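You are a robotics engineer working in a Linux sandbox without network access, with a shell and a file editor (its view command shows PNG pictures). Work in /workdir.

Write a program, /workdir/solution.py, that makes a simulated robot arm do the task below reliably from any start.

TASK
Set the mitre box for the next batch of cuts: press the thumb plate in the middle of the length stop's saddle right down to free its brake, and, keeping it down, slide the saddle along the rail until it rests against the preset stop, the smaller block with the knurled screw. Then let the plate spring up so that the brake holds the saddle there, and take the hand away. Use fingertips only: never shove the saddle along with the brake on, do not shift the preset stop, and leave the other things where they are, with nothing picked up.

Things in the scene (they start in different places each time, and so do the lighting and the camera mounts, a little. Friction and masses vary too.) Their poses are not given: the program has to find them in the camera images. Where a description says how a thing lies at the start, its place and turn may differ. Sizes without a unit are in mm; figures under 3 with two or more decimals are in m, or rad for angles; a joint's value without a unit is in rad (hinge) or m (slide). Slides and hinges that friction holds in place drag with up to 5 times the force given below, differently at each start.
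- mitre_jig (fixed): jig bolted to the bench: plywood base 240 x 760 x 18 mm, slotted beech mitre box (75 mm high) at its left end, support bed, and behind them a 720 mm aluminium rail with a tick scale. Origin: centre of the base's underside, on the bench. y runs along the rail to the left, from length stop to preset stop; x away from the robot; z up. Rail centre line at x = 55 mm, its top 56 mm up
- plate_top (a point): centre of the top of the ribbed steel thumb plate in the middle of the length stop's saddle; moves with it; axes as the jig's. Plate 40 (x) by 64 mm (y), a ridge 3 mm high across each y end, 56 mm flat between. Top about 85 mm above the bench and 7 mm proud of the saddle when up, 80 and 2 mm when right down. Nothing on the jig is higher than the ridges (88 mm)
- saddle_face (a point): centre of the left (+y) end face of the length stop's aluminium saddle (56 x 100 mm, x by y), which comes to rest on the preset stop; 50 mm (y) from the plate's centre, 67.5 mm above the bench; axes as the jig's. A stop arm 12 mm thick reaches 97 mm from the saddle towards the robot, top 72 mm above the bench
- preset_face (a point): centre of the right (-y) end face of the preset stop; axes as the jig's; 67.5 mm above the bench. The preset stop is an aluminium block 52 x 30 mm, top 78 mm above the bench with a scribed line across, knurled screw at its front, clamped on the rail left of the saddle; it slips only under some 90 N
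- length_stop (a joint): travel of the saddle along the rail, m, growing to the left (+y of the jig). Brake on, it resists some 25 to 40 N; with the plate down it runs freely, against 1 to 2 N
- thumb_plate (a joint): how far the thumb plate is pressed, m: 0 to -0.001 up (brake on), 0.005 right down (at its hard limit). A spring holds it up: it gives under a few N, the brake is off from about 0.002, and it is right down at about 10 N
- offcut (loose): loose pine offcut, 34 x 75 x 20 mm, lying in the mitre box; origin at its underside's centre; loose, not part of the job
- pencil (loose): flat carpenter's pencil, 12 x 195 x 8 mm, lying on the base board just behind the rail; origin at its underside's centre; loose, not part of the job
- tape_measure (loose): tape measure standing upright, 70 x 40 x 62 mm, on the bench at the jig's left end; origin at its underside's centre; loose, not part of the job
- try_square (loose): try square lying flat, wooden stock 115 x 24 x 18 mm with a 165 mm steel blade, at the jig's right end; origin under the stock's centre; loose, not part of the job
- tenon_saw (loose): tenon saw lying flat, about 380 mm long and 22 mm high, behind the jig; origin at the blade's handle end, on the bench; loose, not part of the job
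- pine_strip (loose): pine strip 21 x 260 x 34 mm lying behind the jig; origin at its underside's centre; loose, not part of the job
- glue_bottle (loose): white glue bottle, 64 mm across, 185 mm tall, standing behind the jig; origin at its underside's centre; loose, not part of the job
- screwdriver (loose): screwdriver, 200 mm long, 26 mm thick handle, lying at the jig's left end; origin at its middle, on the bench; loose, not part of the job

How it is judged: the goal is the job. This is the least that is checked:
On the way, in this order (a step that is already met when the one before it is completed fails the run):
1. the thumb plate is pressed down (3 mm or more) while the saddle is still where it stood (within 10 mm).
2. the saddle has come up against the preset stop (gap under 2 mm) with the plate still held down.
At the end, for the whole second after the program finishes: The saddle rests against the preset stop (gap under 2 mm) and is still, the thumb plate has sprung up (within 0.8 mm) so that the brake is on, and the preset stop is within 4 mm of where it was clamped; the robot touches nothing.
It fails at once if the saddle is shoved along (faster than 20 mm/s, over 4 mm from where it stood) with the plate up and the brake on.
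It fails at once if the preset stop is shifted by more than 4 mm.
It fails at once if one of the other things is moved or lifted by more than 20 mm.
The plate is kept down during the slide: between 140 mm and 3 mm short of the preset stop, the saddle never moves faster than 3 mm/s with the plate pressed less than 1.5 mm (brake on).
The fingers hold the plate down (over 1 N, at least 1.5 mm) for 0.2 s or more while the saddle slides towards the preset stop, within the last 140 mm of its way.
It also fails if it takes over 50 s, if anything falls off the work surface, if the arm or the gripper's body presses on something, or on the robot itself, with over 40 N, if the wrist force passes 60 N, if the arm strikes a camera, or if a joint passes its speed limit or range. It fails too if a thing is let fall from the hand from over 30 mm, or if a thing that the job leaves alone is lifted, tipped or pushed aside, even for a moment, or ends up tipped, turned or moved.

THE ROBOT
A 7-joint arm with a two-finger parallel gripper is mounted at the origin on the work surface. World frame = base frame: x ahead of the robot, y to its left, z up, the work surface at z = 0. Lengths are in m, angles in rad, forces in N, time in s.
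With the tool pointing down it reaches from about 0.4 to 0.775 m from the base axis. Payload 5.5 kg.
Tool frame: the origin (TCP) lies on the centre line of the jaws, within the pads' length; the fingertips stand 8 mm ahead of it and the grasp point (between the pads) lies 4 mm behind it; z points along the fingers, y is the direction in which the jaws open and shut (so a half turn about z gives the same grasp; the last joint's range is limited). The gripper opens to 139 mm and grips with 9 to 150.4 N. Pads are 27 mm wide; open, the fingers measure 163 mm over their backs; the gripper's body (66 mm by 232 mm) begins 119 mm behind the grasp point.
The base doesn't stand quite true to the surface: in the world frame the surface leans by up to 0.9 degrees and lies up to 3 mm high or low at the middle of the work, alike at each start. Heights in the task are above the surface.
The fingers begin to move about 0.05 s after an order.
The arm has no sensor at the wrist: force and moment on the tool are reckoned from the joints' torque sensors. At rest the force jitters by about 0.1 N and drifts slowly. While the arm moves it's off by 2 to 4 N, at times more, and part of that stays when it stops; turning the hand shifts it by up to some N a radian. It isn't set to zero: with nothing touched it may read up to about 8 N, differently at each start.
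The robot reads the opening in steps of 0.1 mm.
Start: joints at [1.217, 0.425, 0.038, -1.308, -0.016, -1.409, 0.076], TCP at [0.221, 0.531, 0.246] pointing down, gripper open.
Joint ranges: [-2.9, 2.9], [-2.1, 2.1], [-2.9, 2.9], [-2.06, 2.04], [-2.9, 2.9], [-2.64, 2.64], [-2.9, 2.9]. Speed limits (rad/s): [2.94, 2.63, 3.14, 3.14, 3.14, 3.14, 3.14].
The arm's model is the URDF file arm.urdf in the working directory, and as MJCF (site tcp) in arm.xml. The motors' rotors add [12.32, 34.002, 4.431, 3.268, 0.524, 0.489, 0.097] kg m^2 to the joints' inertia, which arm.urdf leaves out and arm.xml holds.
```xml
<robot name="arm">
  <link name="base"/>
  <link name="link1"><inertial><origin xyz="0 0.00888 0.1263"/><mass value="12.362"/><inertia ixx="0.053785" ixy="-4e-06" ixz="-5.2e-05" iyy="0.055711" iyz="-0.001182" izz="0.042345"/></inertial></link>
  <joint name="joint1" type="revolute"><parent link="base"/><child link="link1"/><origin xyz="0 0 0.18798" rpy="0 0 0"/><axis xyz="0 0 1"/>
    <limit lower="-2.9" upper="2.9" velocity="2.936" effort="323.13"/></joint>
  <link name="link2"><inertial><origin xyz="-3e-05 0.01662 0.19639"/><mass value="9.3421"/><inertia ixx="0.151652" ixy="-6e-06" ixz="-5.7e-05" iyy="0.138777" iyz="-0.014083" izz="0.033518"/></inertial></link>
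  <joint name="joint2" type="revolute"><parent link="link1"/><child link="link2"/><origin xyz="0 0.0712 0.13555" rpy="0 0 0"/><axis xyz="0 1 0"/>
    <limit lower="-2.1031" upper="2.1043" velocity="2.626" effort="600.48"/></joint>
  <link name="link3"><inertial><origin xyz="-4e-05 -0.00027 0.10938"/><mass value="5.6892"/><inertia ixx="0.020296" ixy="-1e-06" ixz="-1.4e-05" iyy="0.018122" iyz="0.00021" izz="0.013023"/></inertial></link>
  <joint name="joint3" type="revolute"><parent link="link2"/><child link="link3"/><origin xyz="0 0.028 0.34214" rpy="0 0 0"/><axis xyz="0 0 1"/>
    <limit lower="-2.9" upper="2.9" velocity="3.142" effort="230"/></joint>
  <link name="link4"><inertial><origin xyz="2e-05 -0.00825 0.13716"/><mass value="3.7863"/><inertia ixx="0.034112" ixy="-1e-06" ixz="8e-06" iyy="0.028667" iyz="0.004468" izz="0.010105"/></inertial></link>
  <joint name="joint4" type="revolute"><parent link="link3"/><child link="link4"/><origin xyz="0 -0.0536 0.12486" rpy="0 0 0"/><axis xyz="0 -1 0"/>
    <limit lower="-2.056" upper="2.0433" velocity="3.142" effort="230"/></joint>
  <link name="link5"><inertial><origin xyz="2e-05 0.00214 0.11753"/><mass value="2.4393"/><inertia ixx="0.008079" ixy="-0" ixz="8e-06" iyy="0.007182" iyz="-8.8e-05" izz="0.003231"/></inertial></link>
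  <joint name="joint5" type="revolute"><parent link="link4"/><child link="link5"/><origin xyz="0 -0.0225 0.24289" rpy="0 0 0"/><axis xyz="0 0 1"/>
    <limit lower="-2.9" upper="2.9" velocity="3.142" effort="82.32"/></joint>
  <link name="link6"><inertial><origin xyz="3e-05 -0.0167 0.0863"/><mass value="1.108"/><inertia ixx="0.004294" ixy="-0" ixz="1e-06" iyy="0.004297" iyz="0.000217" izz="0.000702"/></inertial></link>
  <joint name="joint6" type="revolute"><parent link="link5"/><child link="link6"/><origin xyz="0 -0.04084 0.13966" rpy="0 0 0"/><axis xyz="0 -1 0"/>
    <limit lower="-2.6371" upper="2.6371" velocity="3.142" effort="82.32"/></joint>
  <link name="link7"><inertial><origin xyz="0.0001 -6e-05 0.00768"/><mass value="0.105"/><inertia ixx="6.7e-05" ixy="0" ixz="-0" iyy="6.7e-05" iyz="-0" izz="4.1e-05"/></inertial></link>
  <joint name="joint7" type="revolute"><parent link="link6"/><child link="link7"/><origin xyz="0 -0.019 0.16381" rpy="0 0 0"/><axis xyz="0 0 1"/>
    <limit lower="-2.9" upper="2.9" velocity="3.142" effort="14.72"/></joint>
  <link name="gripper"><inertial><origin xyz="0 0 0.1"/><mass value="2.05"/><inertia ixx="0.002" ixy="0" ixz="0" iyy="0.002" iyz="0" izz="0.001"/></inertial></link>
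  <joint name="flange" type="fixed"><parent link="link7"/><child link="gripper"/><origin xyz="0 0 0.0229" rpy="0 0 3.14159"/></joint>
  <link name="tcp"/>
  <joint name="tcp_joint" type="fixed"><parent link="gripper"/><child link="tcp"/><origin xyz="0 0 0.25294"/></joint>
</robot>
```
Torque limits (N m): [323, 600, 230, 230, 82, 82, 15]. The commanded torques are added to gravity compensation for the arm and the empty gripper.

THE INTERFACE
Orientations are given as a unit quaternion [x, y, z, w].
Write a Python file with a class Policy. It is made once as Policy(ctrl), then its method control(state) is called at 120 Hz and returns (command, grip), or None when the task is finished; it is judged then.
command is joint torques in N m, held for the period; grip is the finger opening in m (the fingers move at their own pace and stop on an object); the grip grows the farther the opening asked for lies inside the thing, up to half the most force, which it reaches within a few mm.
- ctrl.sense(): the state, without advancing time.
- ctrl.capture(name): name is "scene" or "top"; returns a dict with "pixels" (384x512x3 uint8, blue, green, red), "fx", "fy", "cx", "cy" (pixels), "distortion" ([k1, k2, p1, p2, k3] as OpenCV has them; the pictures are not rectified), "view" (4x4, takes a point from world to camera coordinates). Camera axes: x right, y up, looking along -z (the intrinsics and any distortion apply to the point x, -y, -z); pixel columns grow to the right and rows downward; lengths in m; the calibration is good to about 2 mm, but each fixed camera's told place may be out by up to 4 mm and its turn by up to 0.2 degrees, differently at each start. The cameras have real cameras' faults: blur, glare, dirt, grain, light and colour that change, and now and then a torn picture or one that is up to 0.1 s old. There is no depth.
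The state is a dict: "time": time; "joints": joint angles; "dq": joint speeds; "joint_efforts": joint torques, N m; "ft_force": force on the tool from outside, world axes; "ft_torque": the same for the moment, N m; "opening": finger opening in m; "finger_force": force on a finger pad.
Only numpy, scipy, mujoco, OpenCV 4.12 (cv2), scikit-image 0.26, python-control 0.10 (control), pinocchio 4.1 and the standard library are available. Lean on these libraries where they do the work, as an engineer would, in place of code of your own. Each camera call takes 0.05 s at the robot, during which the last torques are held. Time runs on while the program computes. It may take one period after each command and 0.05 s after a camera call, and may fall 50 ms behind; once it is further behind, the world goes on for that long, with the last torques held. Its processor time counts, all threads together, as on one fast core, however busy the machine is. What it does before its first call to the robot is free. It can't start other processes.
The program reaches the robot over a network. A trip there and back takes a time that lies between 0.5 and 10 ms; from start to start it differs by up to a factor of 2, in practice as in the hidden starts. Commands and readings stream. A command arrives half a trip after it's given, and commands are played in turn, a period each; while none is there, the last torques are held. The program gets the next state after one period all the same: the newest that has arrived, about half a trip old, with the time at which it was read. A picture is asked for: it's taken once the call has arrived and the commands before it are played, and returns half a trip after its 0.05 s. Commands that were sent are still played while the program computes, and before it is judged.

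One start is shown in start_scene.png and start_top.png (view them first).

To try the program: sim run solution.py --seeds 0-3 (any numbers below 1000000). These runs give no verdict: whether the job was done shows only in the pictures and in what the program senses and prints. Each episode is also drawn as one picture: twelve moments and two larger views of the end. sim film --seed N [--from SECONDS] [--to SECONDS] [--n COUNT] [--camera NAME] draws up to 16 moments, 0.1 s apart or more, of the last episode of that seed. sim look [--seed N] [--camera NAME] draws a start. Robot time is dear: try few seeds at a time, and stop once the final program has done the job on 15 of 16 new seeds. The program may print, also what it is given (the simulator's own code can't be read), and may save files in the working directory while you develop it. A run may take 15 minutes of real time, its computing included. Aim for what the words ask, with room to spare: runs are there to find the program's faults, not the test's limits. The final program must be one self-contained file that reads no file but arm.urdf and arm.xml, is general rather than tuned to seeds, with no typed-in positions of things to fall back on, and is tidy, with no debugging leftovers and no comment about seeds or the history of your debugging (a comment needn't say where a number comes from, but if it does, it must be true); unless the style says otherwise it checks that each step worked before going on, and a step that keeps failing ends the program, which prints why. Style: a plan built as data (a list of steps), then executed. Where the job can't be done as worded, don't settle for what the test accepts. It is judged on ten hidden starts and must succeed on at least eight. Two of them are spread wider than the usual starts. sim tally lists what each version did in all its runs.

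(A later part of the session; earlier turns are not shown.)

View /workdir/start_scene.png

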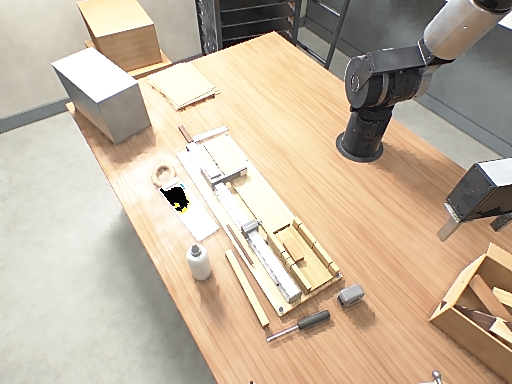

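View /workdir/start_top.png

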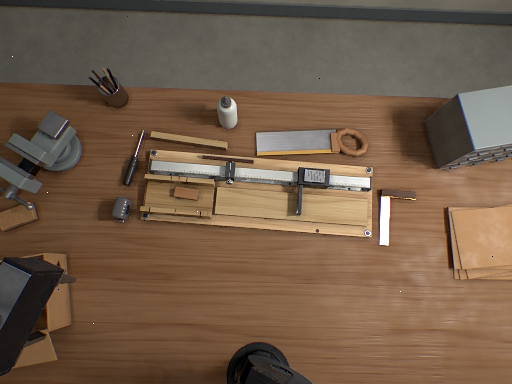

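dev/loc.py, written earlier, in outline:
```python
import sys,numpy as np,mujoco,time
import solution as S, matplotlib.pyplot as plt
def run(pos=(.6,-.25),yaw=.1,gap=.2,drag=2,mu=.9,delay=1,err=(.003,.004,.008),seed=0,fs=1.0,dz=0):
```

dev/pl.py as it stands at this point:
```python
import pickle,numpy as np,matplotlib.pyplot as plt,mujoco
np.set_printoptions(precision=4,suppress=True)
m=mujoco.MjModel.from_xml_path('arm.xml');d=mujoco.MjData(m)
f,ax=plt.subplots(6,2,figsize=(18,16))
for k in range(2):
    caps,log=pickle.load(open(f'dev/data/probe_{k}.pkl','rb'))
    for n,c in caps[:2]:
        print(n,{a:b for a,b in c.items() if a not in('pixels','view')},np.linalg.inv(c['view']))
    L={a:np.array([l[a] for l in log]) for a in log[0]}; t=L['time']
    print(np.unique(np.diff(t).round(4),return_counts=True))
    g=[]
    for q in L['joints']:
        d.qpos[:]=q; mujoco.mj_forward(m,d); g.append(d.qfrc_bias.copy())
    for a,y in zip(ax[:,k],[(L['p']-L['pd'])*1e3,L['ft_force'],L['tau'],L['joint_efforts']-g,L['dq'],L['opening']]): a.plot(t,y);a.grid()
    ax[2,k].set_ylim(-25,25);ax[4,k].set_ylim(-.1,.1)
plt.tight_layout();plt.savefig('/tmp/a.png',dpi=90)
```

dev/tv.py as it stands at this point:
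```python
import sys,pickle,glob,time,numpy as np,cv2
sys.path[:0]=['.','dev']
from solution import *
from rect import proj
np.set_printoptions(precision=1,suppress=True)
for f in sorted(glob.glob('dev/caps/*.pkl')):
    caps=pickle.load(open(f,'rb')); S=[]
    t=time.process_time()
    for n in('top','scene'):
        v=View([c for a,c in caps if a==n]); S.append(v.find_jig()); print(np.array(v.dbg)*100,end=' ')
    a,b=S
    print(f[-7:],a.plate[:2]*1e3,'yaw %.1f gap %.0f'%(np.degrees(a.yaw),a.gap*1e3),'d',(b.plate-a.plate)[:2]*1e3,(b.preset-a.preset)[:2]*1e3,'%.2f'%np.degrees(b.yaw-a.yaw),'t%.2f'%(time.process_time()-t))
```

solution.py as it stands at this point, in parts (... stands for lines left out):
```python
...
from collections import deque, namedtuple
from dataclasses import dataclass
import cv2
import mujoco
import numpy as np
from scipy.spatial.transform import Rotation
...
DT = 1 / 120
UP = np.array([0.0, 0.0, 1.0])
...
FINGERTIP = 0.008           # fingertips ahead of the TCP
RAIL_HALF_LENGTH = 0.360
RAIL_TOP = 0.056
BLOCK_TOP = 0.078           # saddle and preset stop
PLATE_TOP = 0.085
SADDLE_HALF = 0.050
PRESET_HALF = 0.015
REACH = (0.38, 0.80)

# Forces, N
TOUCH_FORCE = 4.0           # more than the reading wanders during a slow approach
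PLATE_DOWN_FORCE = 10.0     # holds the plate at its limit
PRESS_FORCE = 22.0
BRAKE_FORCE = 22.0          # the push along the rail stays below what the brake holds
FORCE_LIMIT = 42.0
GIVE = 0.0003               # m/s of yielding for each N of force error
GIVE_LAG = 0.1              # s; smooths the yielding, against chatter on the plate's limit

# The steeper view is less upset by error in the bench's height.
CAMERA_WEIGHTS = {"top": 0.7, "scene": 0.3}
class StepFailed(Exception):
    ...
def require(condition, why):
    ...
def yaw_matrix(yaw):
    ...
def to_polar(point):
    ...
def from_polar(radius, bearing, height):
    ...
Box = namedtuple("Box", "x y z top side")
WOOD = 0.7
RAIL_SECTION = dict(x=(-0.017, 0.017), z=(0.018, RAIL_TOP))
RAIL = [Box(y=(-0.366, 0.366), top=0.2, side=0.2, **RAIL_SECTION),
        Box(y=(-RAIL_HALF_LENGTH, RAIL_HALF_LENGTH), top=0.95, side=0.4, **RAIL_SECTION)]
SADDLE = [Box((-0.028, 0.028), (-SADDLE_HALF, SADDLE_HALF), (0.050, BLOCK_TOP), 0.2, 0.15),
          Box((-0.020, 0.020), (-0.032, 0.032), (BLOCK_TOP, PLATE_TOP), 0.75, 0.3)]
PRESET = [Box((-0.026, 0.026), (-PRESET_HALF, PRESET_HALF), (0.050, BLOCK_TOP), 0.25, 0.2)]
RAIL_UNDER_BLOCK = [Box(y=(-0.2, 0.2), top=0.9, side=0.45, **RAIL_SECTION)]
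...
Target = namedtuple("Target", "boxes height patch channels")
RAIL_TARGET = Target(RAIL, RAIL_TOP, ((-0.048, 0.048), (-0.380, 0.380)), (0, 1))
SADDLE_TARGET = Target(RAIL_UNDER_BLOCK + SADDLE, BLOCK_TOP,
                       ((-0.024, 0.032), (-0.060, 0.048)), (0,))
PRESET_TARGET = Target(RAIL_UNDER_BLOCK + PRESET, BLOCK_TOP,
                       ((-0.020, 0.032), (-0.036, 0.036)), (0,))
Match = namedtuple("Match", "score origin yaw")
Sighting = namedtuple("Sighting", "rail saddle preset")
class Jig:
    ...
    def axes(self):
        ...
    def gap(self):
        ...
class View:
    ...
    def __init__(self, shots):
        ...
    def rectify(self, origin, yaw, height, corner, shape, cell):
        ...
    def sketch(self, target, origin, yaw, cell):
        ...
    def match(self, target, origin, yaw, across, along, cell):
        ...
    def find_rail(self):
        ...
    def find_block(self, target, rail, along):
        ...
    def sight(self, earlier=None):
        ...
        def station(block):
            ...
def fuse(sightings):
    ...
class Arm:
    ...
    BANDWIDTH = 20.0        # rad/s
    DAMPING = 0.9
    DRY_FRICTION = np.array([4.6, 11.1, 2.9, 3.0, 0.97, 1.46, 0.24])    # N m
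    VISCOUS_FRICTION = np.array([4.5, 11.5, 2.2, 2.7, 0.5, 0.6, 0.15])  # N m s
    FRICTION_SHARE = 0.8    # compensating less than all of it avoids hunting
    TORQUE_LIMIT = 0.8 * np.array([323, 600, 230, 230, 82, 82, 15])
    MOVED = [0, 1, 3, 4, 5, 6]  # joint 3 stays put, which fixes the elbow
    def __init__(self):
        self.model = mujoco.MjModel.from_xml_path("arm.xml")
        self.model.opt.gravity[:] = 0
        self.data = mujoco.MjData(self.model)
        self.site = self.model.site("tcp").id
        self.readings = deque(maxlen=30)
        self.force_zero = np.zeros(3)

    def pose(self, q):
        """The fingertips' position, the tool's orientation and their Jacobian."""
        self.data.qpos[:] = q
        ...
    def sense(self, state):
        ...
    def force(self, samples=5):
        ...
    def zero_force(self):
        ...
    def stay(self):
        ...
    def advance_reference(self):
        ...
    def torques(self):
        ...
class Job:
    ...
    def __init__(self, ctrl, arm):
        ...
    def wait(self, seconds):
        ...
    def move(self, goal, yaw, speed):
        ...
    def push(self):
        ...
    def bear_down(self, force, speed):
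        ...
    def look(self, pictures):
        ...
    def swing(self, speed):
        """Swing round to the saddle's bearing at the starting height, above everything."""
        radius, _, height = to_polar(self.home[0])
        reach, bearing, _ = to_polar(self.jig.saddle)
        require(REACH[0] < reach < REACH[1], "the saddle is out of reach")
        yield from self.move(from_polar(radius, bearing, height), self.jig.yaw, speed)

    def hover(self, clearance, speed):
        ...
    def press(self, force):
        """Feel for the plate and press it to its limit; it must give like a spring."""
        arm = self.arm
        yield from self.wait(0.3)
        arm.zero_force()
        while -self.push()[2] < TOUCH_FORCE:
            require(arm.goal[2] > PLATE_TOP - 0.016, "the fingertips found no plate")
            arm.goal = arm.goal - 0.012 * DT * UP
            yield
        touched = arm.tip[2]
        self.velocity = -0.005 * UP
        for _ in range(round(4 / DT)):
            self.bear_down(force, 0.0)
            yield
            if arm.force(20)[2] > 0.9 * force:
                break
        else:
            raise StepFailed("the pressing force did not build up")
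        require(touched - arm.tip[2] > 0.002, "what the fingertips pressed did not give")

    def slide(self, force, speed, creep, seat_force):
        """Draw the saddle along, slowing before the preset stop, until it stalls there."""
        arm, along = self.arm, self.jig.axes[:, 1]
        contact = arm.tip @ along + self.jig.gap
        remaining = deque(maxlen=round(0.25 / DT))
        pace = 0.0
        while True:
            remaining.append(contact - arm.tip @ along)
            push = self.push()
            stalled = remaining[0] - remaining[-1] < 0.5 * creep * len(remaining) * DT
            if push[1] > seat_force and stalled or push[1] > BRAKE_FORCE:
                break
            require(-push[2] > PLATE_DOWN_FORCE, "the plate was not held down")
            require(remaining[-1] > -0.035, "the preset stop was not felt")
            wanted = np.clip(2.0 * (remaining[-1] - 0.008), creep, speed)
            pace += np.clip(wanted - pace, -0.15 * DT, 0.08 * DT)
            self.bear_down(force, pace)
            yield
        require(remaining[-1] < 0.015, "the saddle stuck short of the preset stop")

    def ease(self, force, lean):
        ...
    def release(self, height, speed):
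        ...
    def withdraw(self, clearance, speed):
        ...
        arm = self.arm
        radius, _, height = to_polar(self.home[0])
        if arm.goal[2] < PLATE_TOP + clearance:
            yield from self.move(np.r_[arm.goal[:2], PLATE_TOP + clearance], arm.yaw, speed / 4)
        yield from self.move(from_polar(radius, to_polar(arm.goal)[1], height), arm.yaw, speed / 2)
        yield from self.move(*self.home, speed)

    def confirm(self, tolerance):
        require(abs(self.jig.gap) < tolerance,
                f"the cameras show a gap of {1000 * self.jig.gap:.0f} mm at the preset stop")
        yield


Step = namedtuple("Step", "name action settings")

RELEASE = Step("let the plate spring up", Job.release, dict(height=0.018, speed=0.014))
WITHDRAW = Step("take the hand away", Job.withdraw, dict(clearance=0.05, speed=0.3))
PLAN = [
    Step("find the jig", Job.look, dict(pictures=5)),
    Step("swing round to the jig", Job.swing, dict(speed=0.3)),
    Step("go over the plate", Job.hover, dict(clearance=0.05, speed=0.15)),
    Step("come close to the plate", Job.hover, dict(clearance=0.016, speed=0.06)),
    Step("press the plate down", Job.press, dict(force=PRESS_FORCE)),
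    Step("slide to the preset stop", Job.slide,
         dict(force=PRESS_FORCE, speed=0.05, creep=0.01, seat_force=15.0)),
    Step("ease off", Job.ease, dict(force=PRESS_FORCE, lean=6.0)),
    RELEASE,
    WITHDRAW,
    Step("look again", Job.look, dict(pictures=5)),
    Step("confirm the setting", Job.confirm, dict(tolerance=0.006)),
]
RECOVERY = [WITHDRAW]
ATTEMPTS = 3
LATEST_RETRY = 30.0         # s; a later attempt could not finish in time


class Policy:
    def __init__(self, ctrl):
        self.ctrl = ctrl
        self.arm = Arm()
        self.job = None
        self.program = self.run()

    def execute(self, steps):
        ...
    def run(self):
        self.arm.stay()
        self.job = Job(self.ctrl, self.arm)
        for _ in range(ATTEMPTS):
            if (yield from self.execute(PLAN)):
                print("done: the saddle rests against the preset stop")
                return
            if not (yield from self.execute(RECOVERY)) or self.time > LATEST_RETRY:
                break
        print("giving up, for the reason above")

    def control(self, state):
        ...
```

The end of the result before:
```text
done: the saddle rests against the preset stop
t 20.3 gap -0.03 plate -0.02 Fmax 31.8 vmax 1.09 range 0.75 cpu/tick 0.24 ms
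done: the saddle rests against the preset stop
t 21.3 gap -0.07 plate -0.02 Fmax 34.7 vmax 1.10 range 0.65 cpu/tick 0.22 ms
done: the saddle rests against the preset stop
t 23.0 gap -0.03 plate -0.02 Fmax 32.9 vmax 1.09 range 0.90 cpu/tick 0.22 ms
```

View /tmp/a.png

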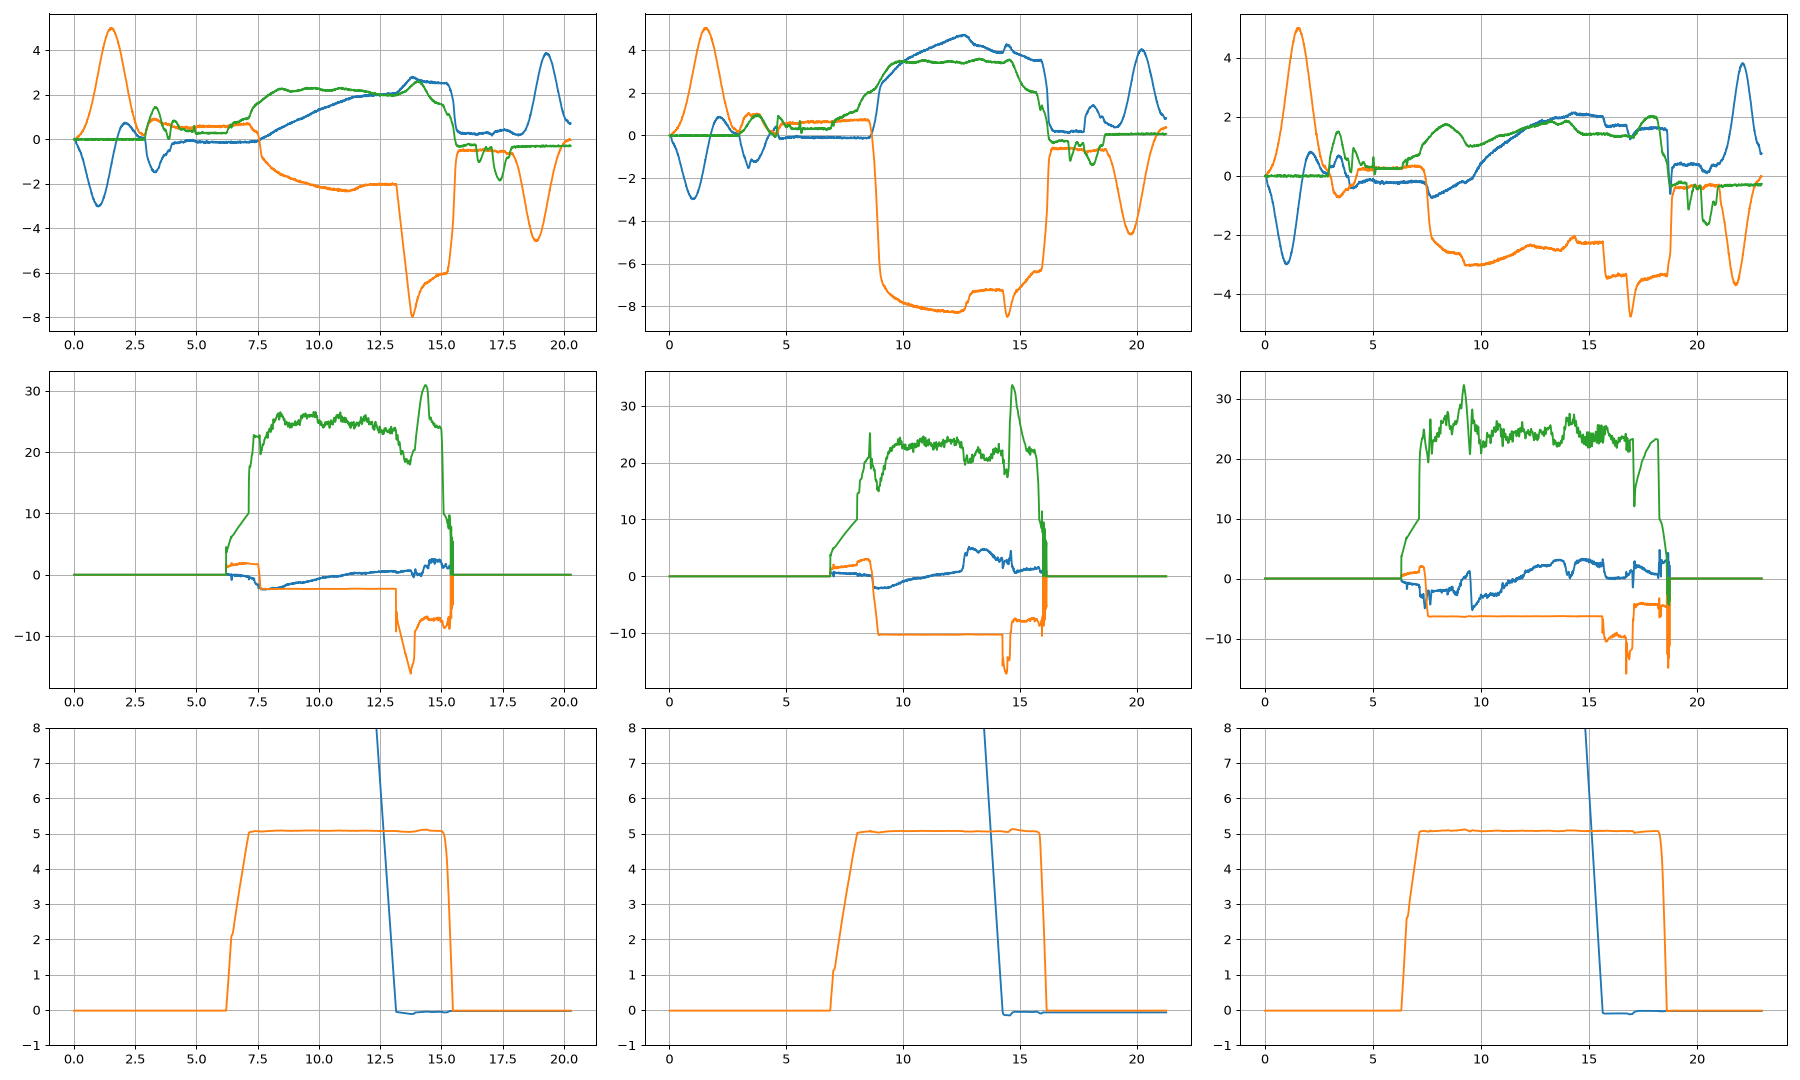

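```bash
cd /workdir; mkdir -p dev/logs; cat > dev/wrap.txt <<'E'


import pickle, time as _time
_P = Policy
class Policy(_P):
    def __init__(s, ctrl):
        super().__init__(ctrl); s.log=[]; s.name=''; s.looks=[]; s.caps=[]; s.id=_time.time_ns()
        class C:
            def capture(_, n):
                c=ctrl.capture(n); s.caps.append((n,c)); return c
        s.ctrl=C()
    def execute(s, steps):
        for st in steps:
            s.name=st.name
            ok = yield from super().execute([st])
            if st.action is Job.look and ok:
                print('%.1f'%s.time,'gap %.1f'%(s.job.jig.gap*1e3), s.job.jig.saddle.round(3), {n:([round(p.score,2) for p in g], round(Jig(g.rail.yaw,g.saddle.origin,g.preset.origin).gap*1e3,1)) for n,g in s.job.sightings.items()})
                s.looks.append((s.job.jig.yaw,s.job.jig.saddle,s.job.jig.preset))
            if not ok: return False
        return True
    def control(s, st):
        r=super().control(st)
        s.log.append(dict(t=st['time'],name=s.name,tip=s.arm.tip.copy(),goal=s.arm.goal.copy(),F=st['ft_force']-s.arm.force_zero,q=s.arm.q,dq=s.arm.dq))
        if r is None: pickle.dump((s.log,s.looks,s.caps),open(f'dev/logs/{s.id}.pkl','wb'))
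        return r
E
cat > dev/pr.py <<'E'
import sys,glob,pickle,numpy as np,matplotlib.pyplot as plt
sys.path[:0]=['.']
from solution import yaw_matrix
n=int(sys.argv[1]); fs=sorted(glob.glob('dev/logs/*.pkl'))[-n:]
f,ax=plt.subplots(n,3,figsize=(21,3.2*n+1),squeeze=False)
for a,fn in zip(ax,fs):
    log,looks,_=pickle.load(open(fn,'rb')); L={k:np.array([l[k] for l in log]) for k in log[0]}
    yaw,sad,pre=looks[0]; R=yaw_matrix(yaw); ok=L['tip'][:,2]<.105; t=L['t'][ok]; gap=(pre-sad)@R[:,1]-.065
    F=L['F']@R; P=(L['tip']-sad)@R*1e3
    a[0].plot(t,F[ok]); a[1].plot(t,P[ok,2]);a[1].plot(t,L['goal'][ok,2]*1e3); a[2].plot(t,P[ok,0]);a[2].plot(t,P[ok,1]-gap*1e3);a[2].set_ylim(-15,25)
    for i in np.nonzero(L['name'][1:]!=L['name'][:-1])[0]:
        if ok[i]:
            for b in a:b.axvline(L['t'][i],c='k',lw=.5)
    for b in a:b.grid()
    m=lambda k:np.char.startswith(L['name'],k)
    p,s,e=m('press'),m('slide'),m('ease'); i=np.nonzero(p&(np.convolve(F[:,2],np.ones(5)/5)[:len(F)]>4))[0]; i=i[i>np.nonzero(p)[0][40]][0]
    if e.any(): print('touch z %.1f give %.1f | slide Fz %.1f..%.1f drag %.1f | Fy max %.1f | end-pred %.1f | ease Fz %.1f..%.1f lean %.1f | T %.1f'%(P[i,2],P[i,2]-P[p,2][-1],F[s,2].min(),F[s,2].max(),-np.median(F[s,1]),-F[s|e,1].min(),P[e,1][-1]-P[p,1][-1]-gap*1e3,F[e,2].min(),F[e,2].max(),-F[e,1][-10:].mean(),L['t'][-1]))
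plt.tight_layout();plt.savefig('/tmp/a.png',dpi=85)
E
cat solution.py dev/wrap.txt > dev/logged.py; sim run dev/logged.py --seeds 0-2; python3 dev/pr.py 3
```

View /tmp/a.png

```text
seed 0: ran (22.29 s, 0.12 s of it while the program computed)
  peaks (forces smoothed over 0.04 s; joint_speed as a share of its limit): {'wrist_N': 28.76, 'joint_speed': 0.37}
  printed:
    0.7 gap 229.6 [ 0.459 -0.175  0.   ] {'top': ([0.65, 0.91, 0.78], np.float64(229.0)), 'scene': ([0.55, 0.8, 0.79], np.float64(231.0))}
    21.0 gap 2.0 [0.514 0.045 0.   ] {'top': ([0.65, 0.89, 0.78], np.float64(2.0)), 'scene': ([0.55, 0.81, 0.79], np.float64(2.0))}
    done: the saddle rests against the preset stop
seed 1: ran (22.94 s, 0.31 s of it while the program computed)
  peaks (forces smoothed over 0.04 s; joint_speed as a share of its limit): {'wrist_N': 30.64, 'joint_speed': 0.36}
  printed:
    0.9 gap 228.3 [ 0.661 -0.117  0.   ] {'top': ([0.69, 0.89, 0.78], np.float64(228.0)), 'scene': ([0.7, 0.87, 0.73], np.float64(229.0))}
    21.6 gap 0.6 [0.61  0.105 0.   ] {'top': ([0.69, 0.74, 0.78], np.float64(0.0)), 'scene': ([0.7, 0.87, 0.73], np.float64(2.0))}
    done: the saddle rests against the preset stop
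seed 2: ran (22.27 s, 0.17 s of it while the program computed)
  peaks (forces smoothed over 0.04 s; joint_speed as a share of its limit): {'wrist_N': 27.87, 'joint_speed': 0.37}
  printed:
    0.7 gap 233.0 [ 0.504 -0.136  0.   ] {'top': ([0.6, 0.91, 0.71], np.float64(233.0)), 'scene': ([0.57, 0.85, 0.78], np.float64(233.0))}
    20.9 gap 2.0 [0.551 0.09  0.   ] {'top': ([0.6, 0.87, 0.71], np.float64(2.0)), 'scene': ([0.57, 0.84, 0.78], np.float64(2.0))}
    done: the saddle rests against the preset stop
seed 0 drawn, picture: /workdir/pics/film_17_0.png
seed 1 drawn, picture: /workdir/pics/film_17_1.png
seed 2 drawn, picture: /workdir/pics/film_17_2.png
3 run
touch z 89.2 give 4.5 | slide Fz 16.3..27.1 drag 4.9 | Fy max 15.3 | end-pred -3.7 | ease Fz 17.3..22.5 lean 5.3 | T 20.9
touch z 87.2 give 3.9 | slide Fz 17.7..23.7 drag 3.4 | Fy max 15.1 | end-pred -0.4 | ease Fz 17.7..28.3 lean 6.3 | T 21.6
touch z 89.2 give 3.9 | slide Fz 15.9..28.3 drag 5.4 | Fy max 15.2 | end-pred -3.3 | ease Fz 18.3..23.2 lean 5.8 | T 21.0
```

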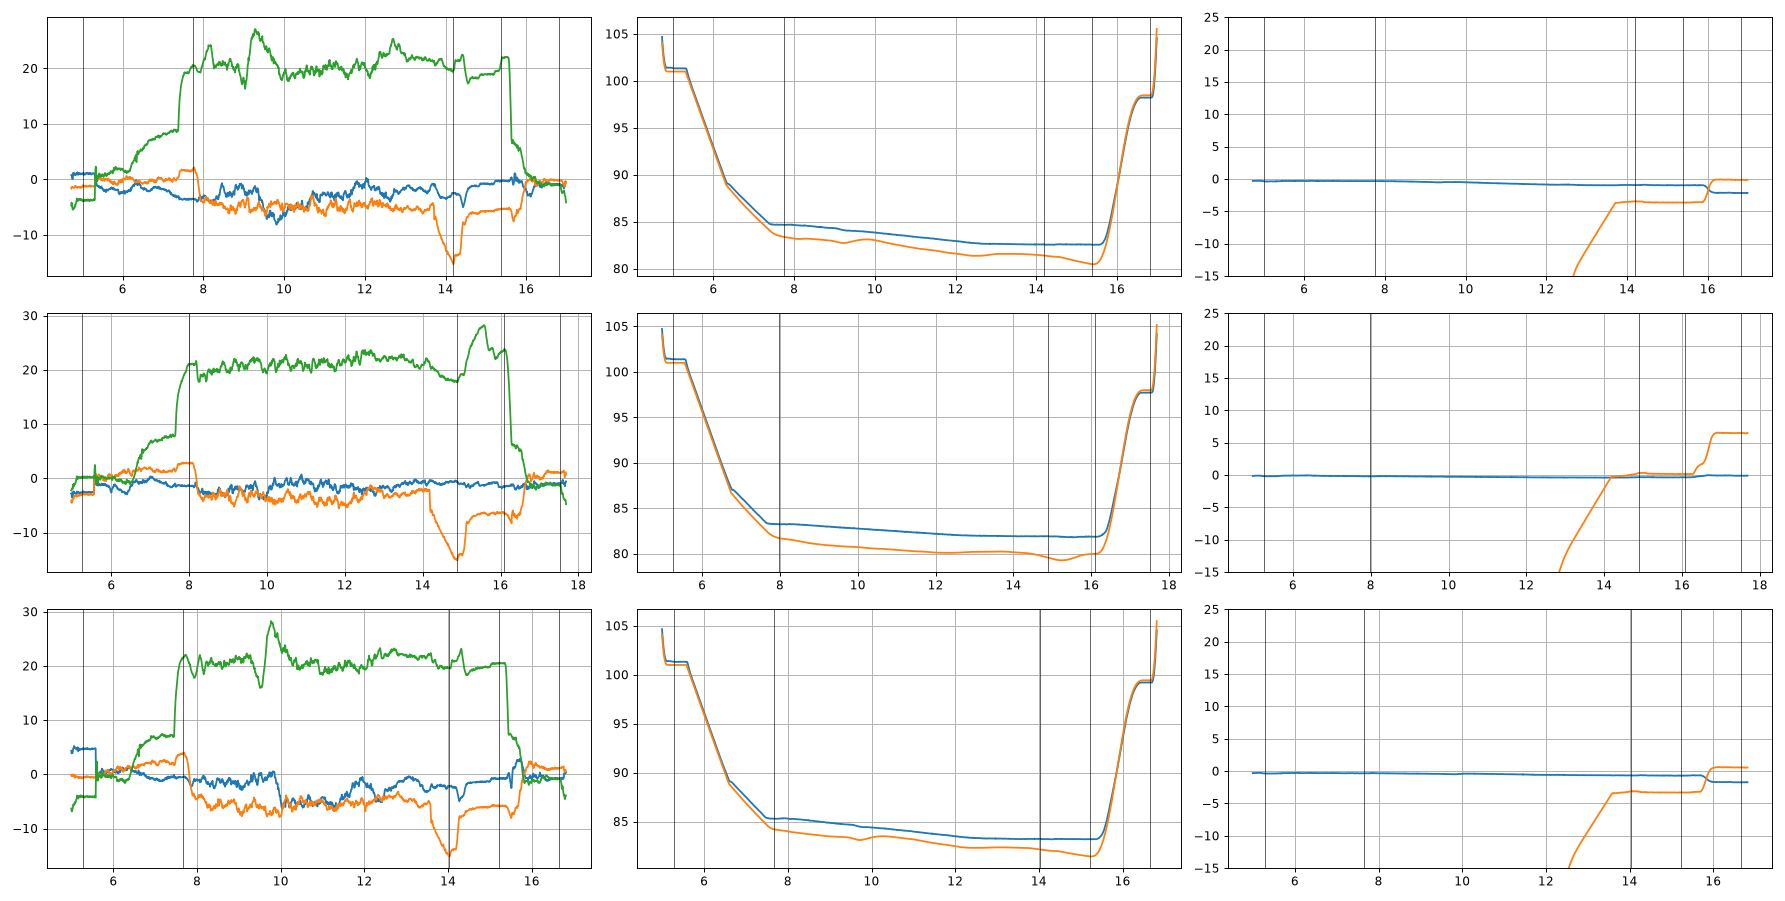

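View /workdir/pics/film_17_1.png

```bash
cd /workdir; cat > dev/fin.py <<'E'
import sys,glob,pickle,numpy as np,cv2
sys.path[:0]=['.']
from solution import *
n=int(sys.argv[1]); T=[]
for fn in sorted(glob.glob('dev/logs/*.pkl'))[-n:]:
    log,looks,caps=pickle.load(open(fn,'rb')); yaw,sad,pre=looks[0]; r=[]
    for C in (caps[:10],caps[-10:]):
        C=[c for a,c in C if a=='top']; v=View(C); v.image=np.median([c['pixels'] for c in C],0).astype(np.uint8)
        r.append(v.rectify(pre,yaw,.078,(-.2,-.42),(330,720),.001)[::-1,::-1])
    T.append(np.hstack(r))
if n>4: T=[cv2.resize(t,None,fx=.68,fy=.68,interpolation=cv2.INTER_AREA) for t in T]; T=[np.hstack(T[i:i+2]) for i in range(0,n,2)]
cv2.imwrite('/tmp/b.png',np.vstack(T))
E
python3 dev/fin.py 3
```

View /tmp/b.png

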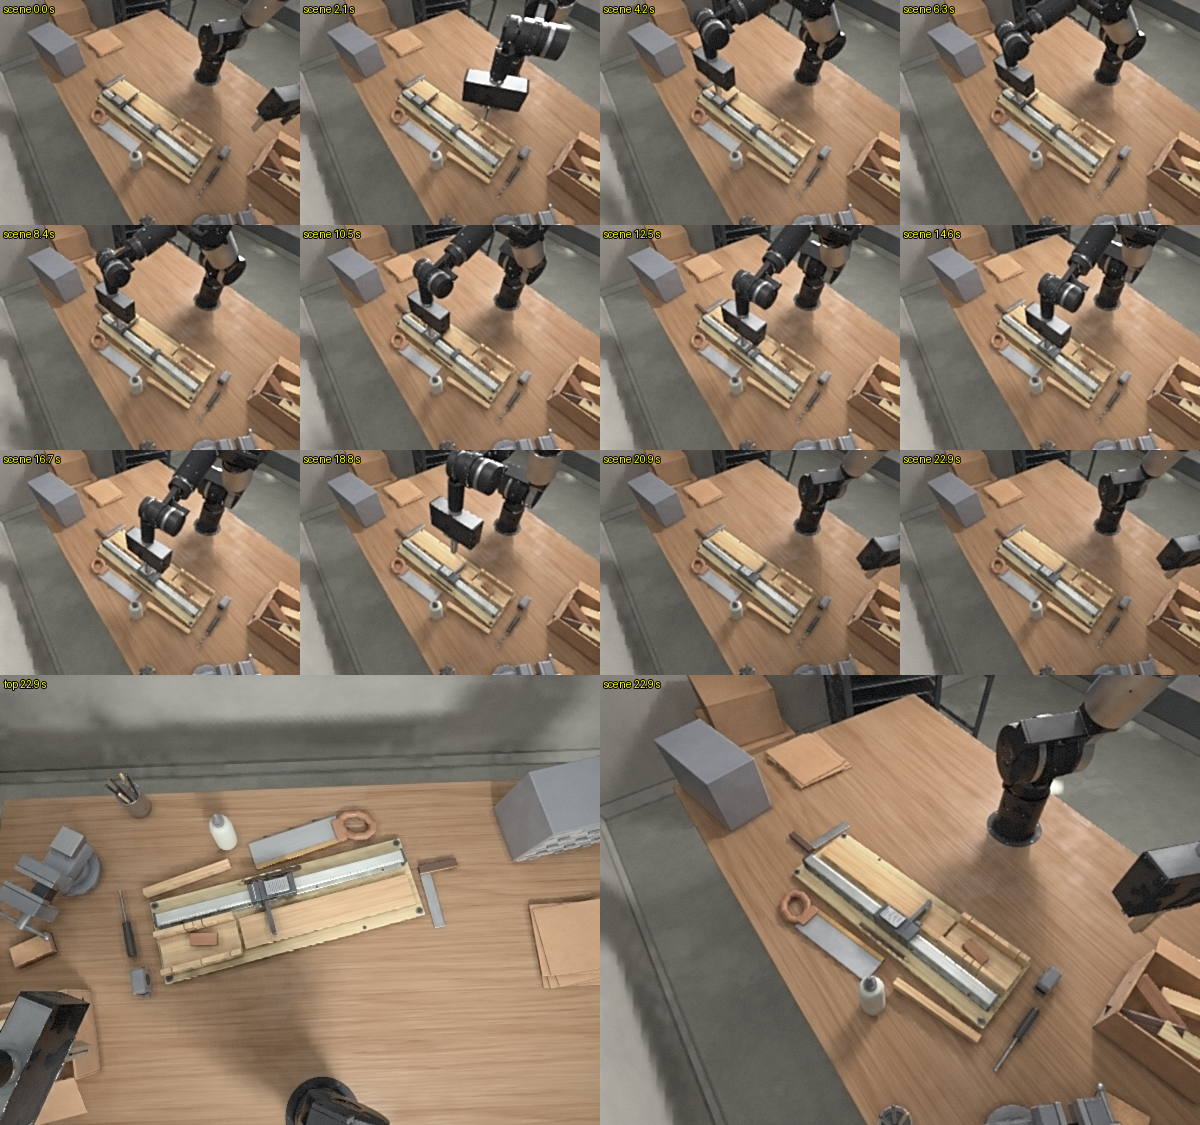

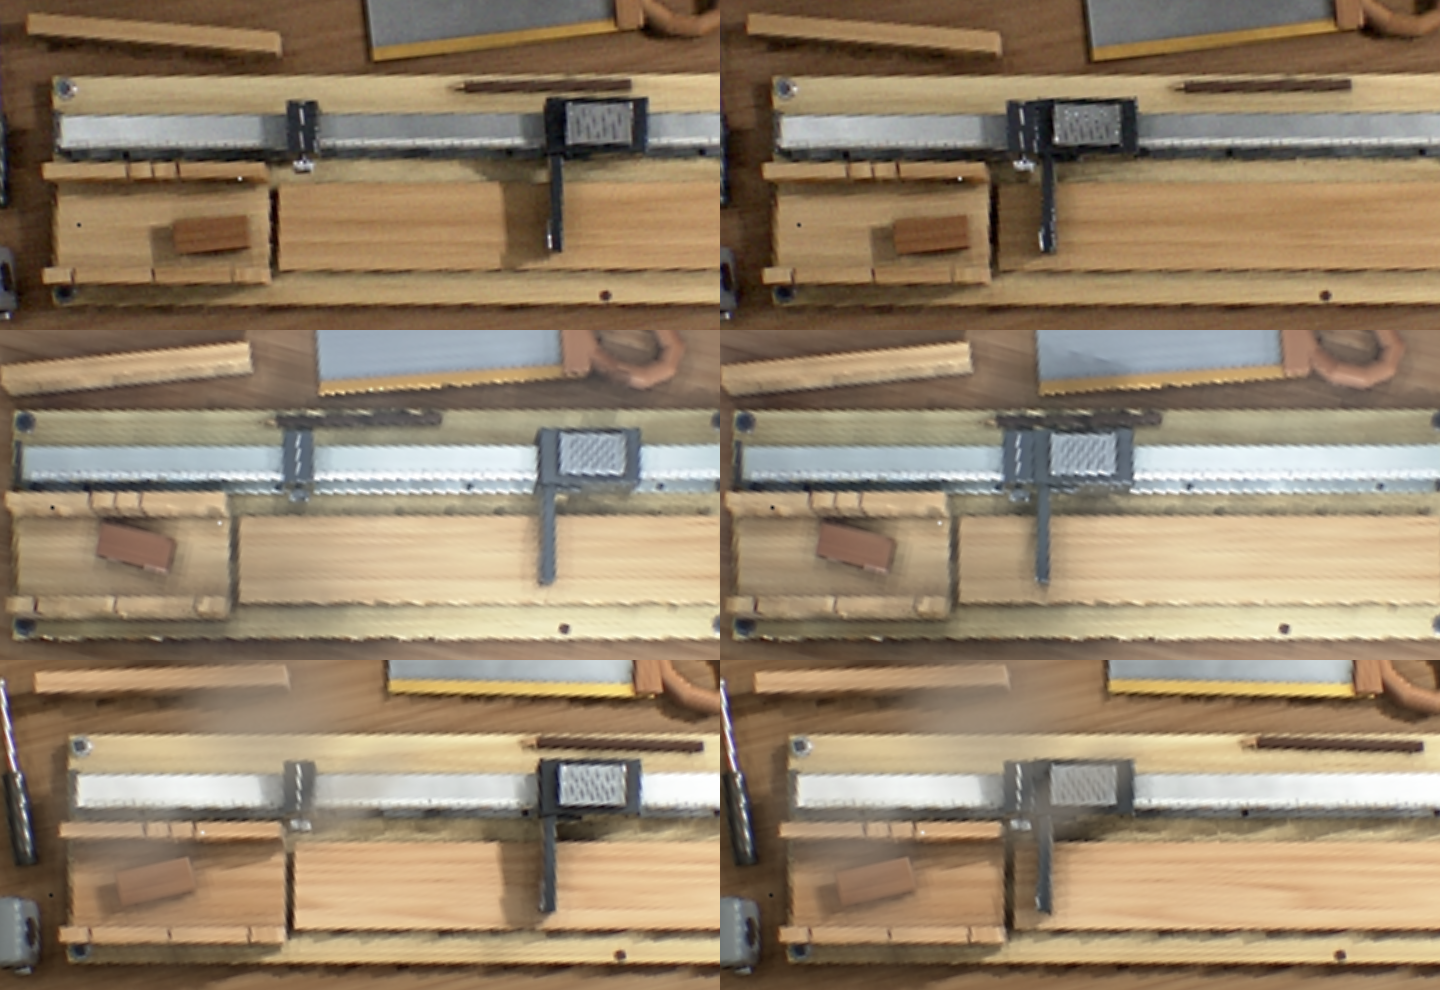

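```bash
cd /workdir; python3 - <<'E'
s=open('solution.py').read()
def rep(a,b):
    global s
    assert a in s,a
    s=s.replace(a,b)
rep("TOUCH_FORCE = 4.0           # more than the reading wanders during a slow approach","TOUCH_FORCE = 3.0           # about where the plate begins to give")
rep("touched - arm.tip[2] > 0.002","touched - arm.tip[2] > 0.0015")
rep('''            if push[1] > seat_force and stalled or push[1] > BRAKE_FORCE:
                break
''','''            near = remaining[-1] < 0.015
            if push[1] > PUSH_LIMIT or (near and stalled and push[1] > seat_force):
                break
''')
rep('require(remaining[-1] < 0.015, "the saddle stuck','require(near, "the saddle stuck')
rep("BRAKE_FORCE = 22.0          # the push along the rail stays below what the brake holds","PUSH_LIMIT = 22.0           # along the rail; less than the brake holds")
rep('''        reach, bearing, _ = to_polar(self.jig.saddle)
        require(REACH[0] < reach < REACH[1], "the saddle is out of reach")
''','''        reach, bearing, _ = to_polar(self.jig.saddle)
        require(REACH[0] < reach < REACH[1], "the saddle is out of reach")
''')
rep("LATEST_RETRY = 30.0         # s; a later attempt could not finish in time","LATEST_RETRY = 32.0         # s; a later attempt would hardly finish in the 50 s allowed")
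rep('''print("done: the saddle rests against the preset stop")''','''print("done: the saddle rests against the preset stop "
                      f"(gap by camera {1000 * self.job.jig.gap:.1f} mm)")''')
rep('''        self.job = None
''','''        self.job = None
        self.time = 0.0
''')
rep('''        self.force_zero = np.zeros(3)

''','''        self.force_zero = np.zeros(3)
        self.q = self.dq = self.tip = self.turn = self.opening = None           # see sense
        self.goal = self.yaw = self.q_ref = self.dq_ref = self.ddq_ref = None   # see stay

''')
rep('''    def confirm(self, tolerance):
''','''    def confirm(self, tolerance):
        """A coarse check, by the last look, of what was felt at the preset stop."""
''')
open('solution.py','w').write(s)
E
cat > dev/wide.py <<'E'
import sys,pickle,glob,numpy as np,cv2
sys.path[:0]=['.','dev']
from solution import *
rng=np.random.default_rng(0);E=[]
def see(caps,T=np.eye(4),bad=None):
    return fuse({n:View([dict(c,view=c['view']@np.linalg.inv(T),pixels=c['pixels'] if n!=bad else np.clip(c['pixels']*6.,0,255).astype(np.uint8)) for a,c in caps if a==n]).sight() for n in CAMERA_WEIGHTS})
for f in sorted(glob.glob('dev/caps/*')):
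    caps=pickle.load(open(f,'rb')); j,_=see(caps); e=[]
    for k in range(3):
        T=np.eye(4);T[:3,:3]=yaw_matrix(rng.choice([-.33,.33]));c=np.array([.58,0,0]);T[:3,3]=c-T[:3,:3]@c+[*rng.uniform(-.08,.08,2),0]
        w,u=see(caps,T); e.append((round(np.linalg.norm(T[:3,:3]@j.saddle+T[:3,3]-w.saddle)*1e3,1).item(),len(u)))
    for bad in CAMERA_WEIGHTS:
        w,u=see(caps,bad=bad); e.append((round(np.linalg.norm(j.saddle-w.saddle)*1e3,1).item(),list(u)))
    print(e)
E
python3 dev/wide.py; python3 - <<'E'
import sys;sys.path[:0]=['.','dev']
from loc import run
run(pos=(.70,-.31),yaw=.4,gap=.35,drag=10,delay=2,err=(-.008,.01,.012),dz=.006)
run(pos=(.41,-.15),yaw=-.1,gap=.1,drag=1,delay=0,err=(.008,-.01,-.012),dz=-.007,fs=.85)
run(pos=(.55,-.3),yaw=-.4,gap=.3,drag=10,mu=.35,delay=2,fs=1.3)
run(err=(0,.02,0))
run(drag=40)
run(err=(.06,0,0))
E
```

```text
[(0.1, 2), (0.5, 2), (0.2, 2), (10.2, ['scene']), (4.4, ['top'])]
[(0.2, 2), (0.7, 2), (0.7, 2), (4.5, ['scene']), (1.9, ['top'])]
[(0.7, 2), (0.9, 2), (0.7, 2), (1.7, ['scene']), (0.7, ['top'])]
[(0.7, 2), (0.5, 2), (0.7, 2), (4.9, ['scene']), (2.1, ['top'])]
[(0.5, 2), (0.4, 2), (0.6, 2), (5.0, ['scene']), (2.1, ['top'])]
[(0.2, 2), (0.4, 2), (0.4, 2), (5.6, ['scene']), (2.4, ['top'])]
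[(0.3, 2), (0.5, 2), (0.5, 2), (2.6, ['scene']), (1.1, ['top'])]
[(0.2, 2), (0.7, 2), (0.6, 2), (5.7, ['scene']), (2.4, ['top'])]
[(0.2, 2), (0.3, 2), (0.1, 2), (1.6, ['scene']), (0.7, ['top'])]
[(0.3, 2), (0.7, 2), (0.2, 2), (3.6, ['scene']), (1.5, ['top'])]
[(0.3, 2), (0.4, 2), (0.1, 2), (1.4, ['scene']), (0.6, ['top'])]
[(0.4, 2), (0.6, 2), (0.8, 2), (5.7, ['scene']), (2.4, ['top'])]
done: the saddle rests against the preset stop (gap by camera -0.1 mm)
t 23.3 gap -0.06 plate -0.02 Fmax 35.0 vmax 1.09 range 0.80 cpu/tick 0.22 ms
done: the saddle rests against the preset stop (gap by camera -0.0 mm)
t 19.7 gap -0.02 plate -0.02 Fmax 29.1 vmax 1.08 range 0.97 cpu/tick 0.20 ms
done: the saddle rests against the preset stop (gap by camera -0.0 mm)
t 22.9 gap -0.03 plate -0.02 Fmax 37.3 vmax 1.10 range 0.68 cpu/tick 0.21 ms
done: the saddle rests against the preset stop (gap by camera -0.0 mm)
t 20.2 gap -0.02 plate -0.02 Fmax 32.0 vmax 1.08 range 0.76 cpu/tick 0.20 ms
'slide to the preset stop' failed: the plate was not held down
'slide to the preset stop' failed: the plate was not held down
'slide to the preset stop' failed: the saddle stuck short of the preset stop
giving up, for the reason above
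t 39.1 gap 198.81 plate -0.02 Fmax 41.0 vmax 1.09 range 0.65 cpu/tick 0.18 ms
'press the plate down' failed: the fingertips found no plate
'press the plate down' failed: the fingertips found no plate
'press the plate down' failed: the fingertips found no plate
giving up, for the reason above
t 38.6 gap 200.00 plate -0.02 Fmax 0.0 vmax 1.09 range 0.64 cpu/tick 0.18 ms
```

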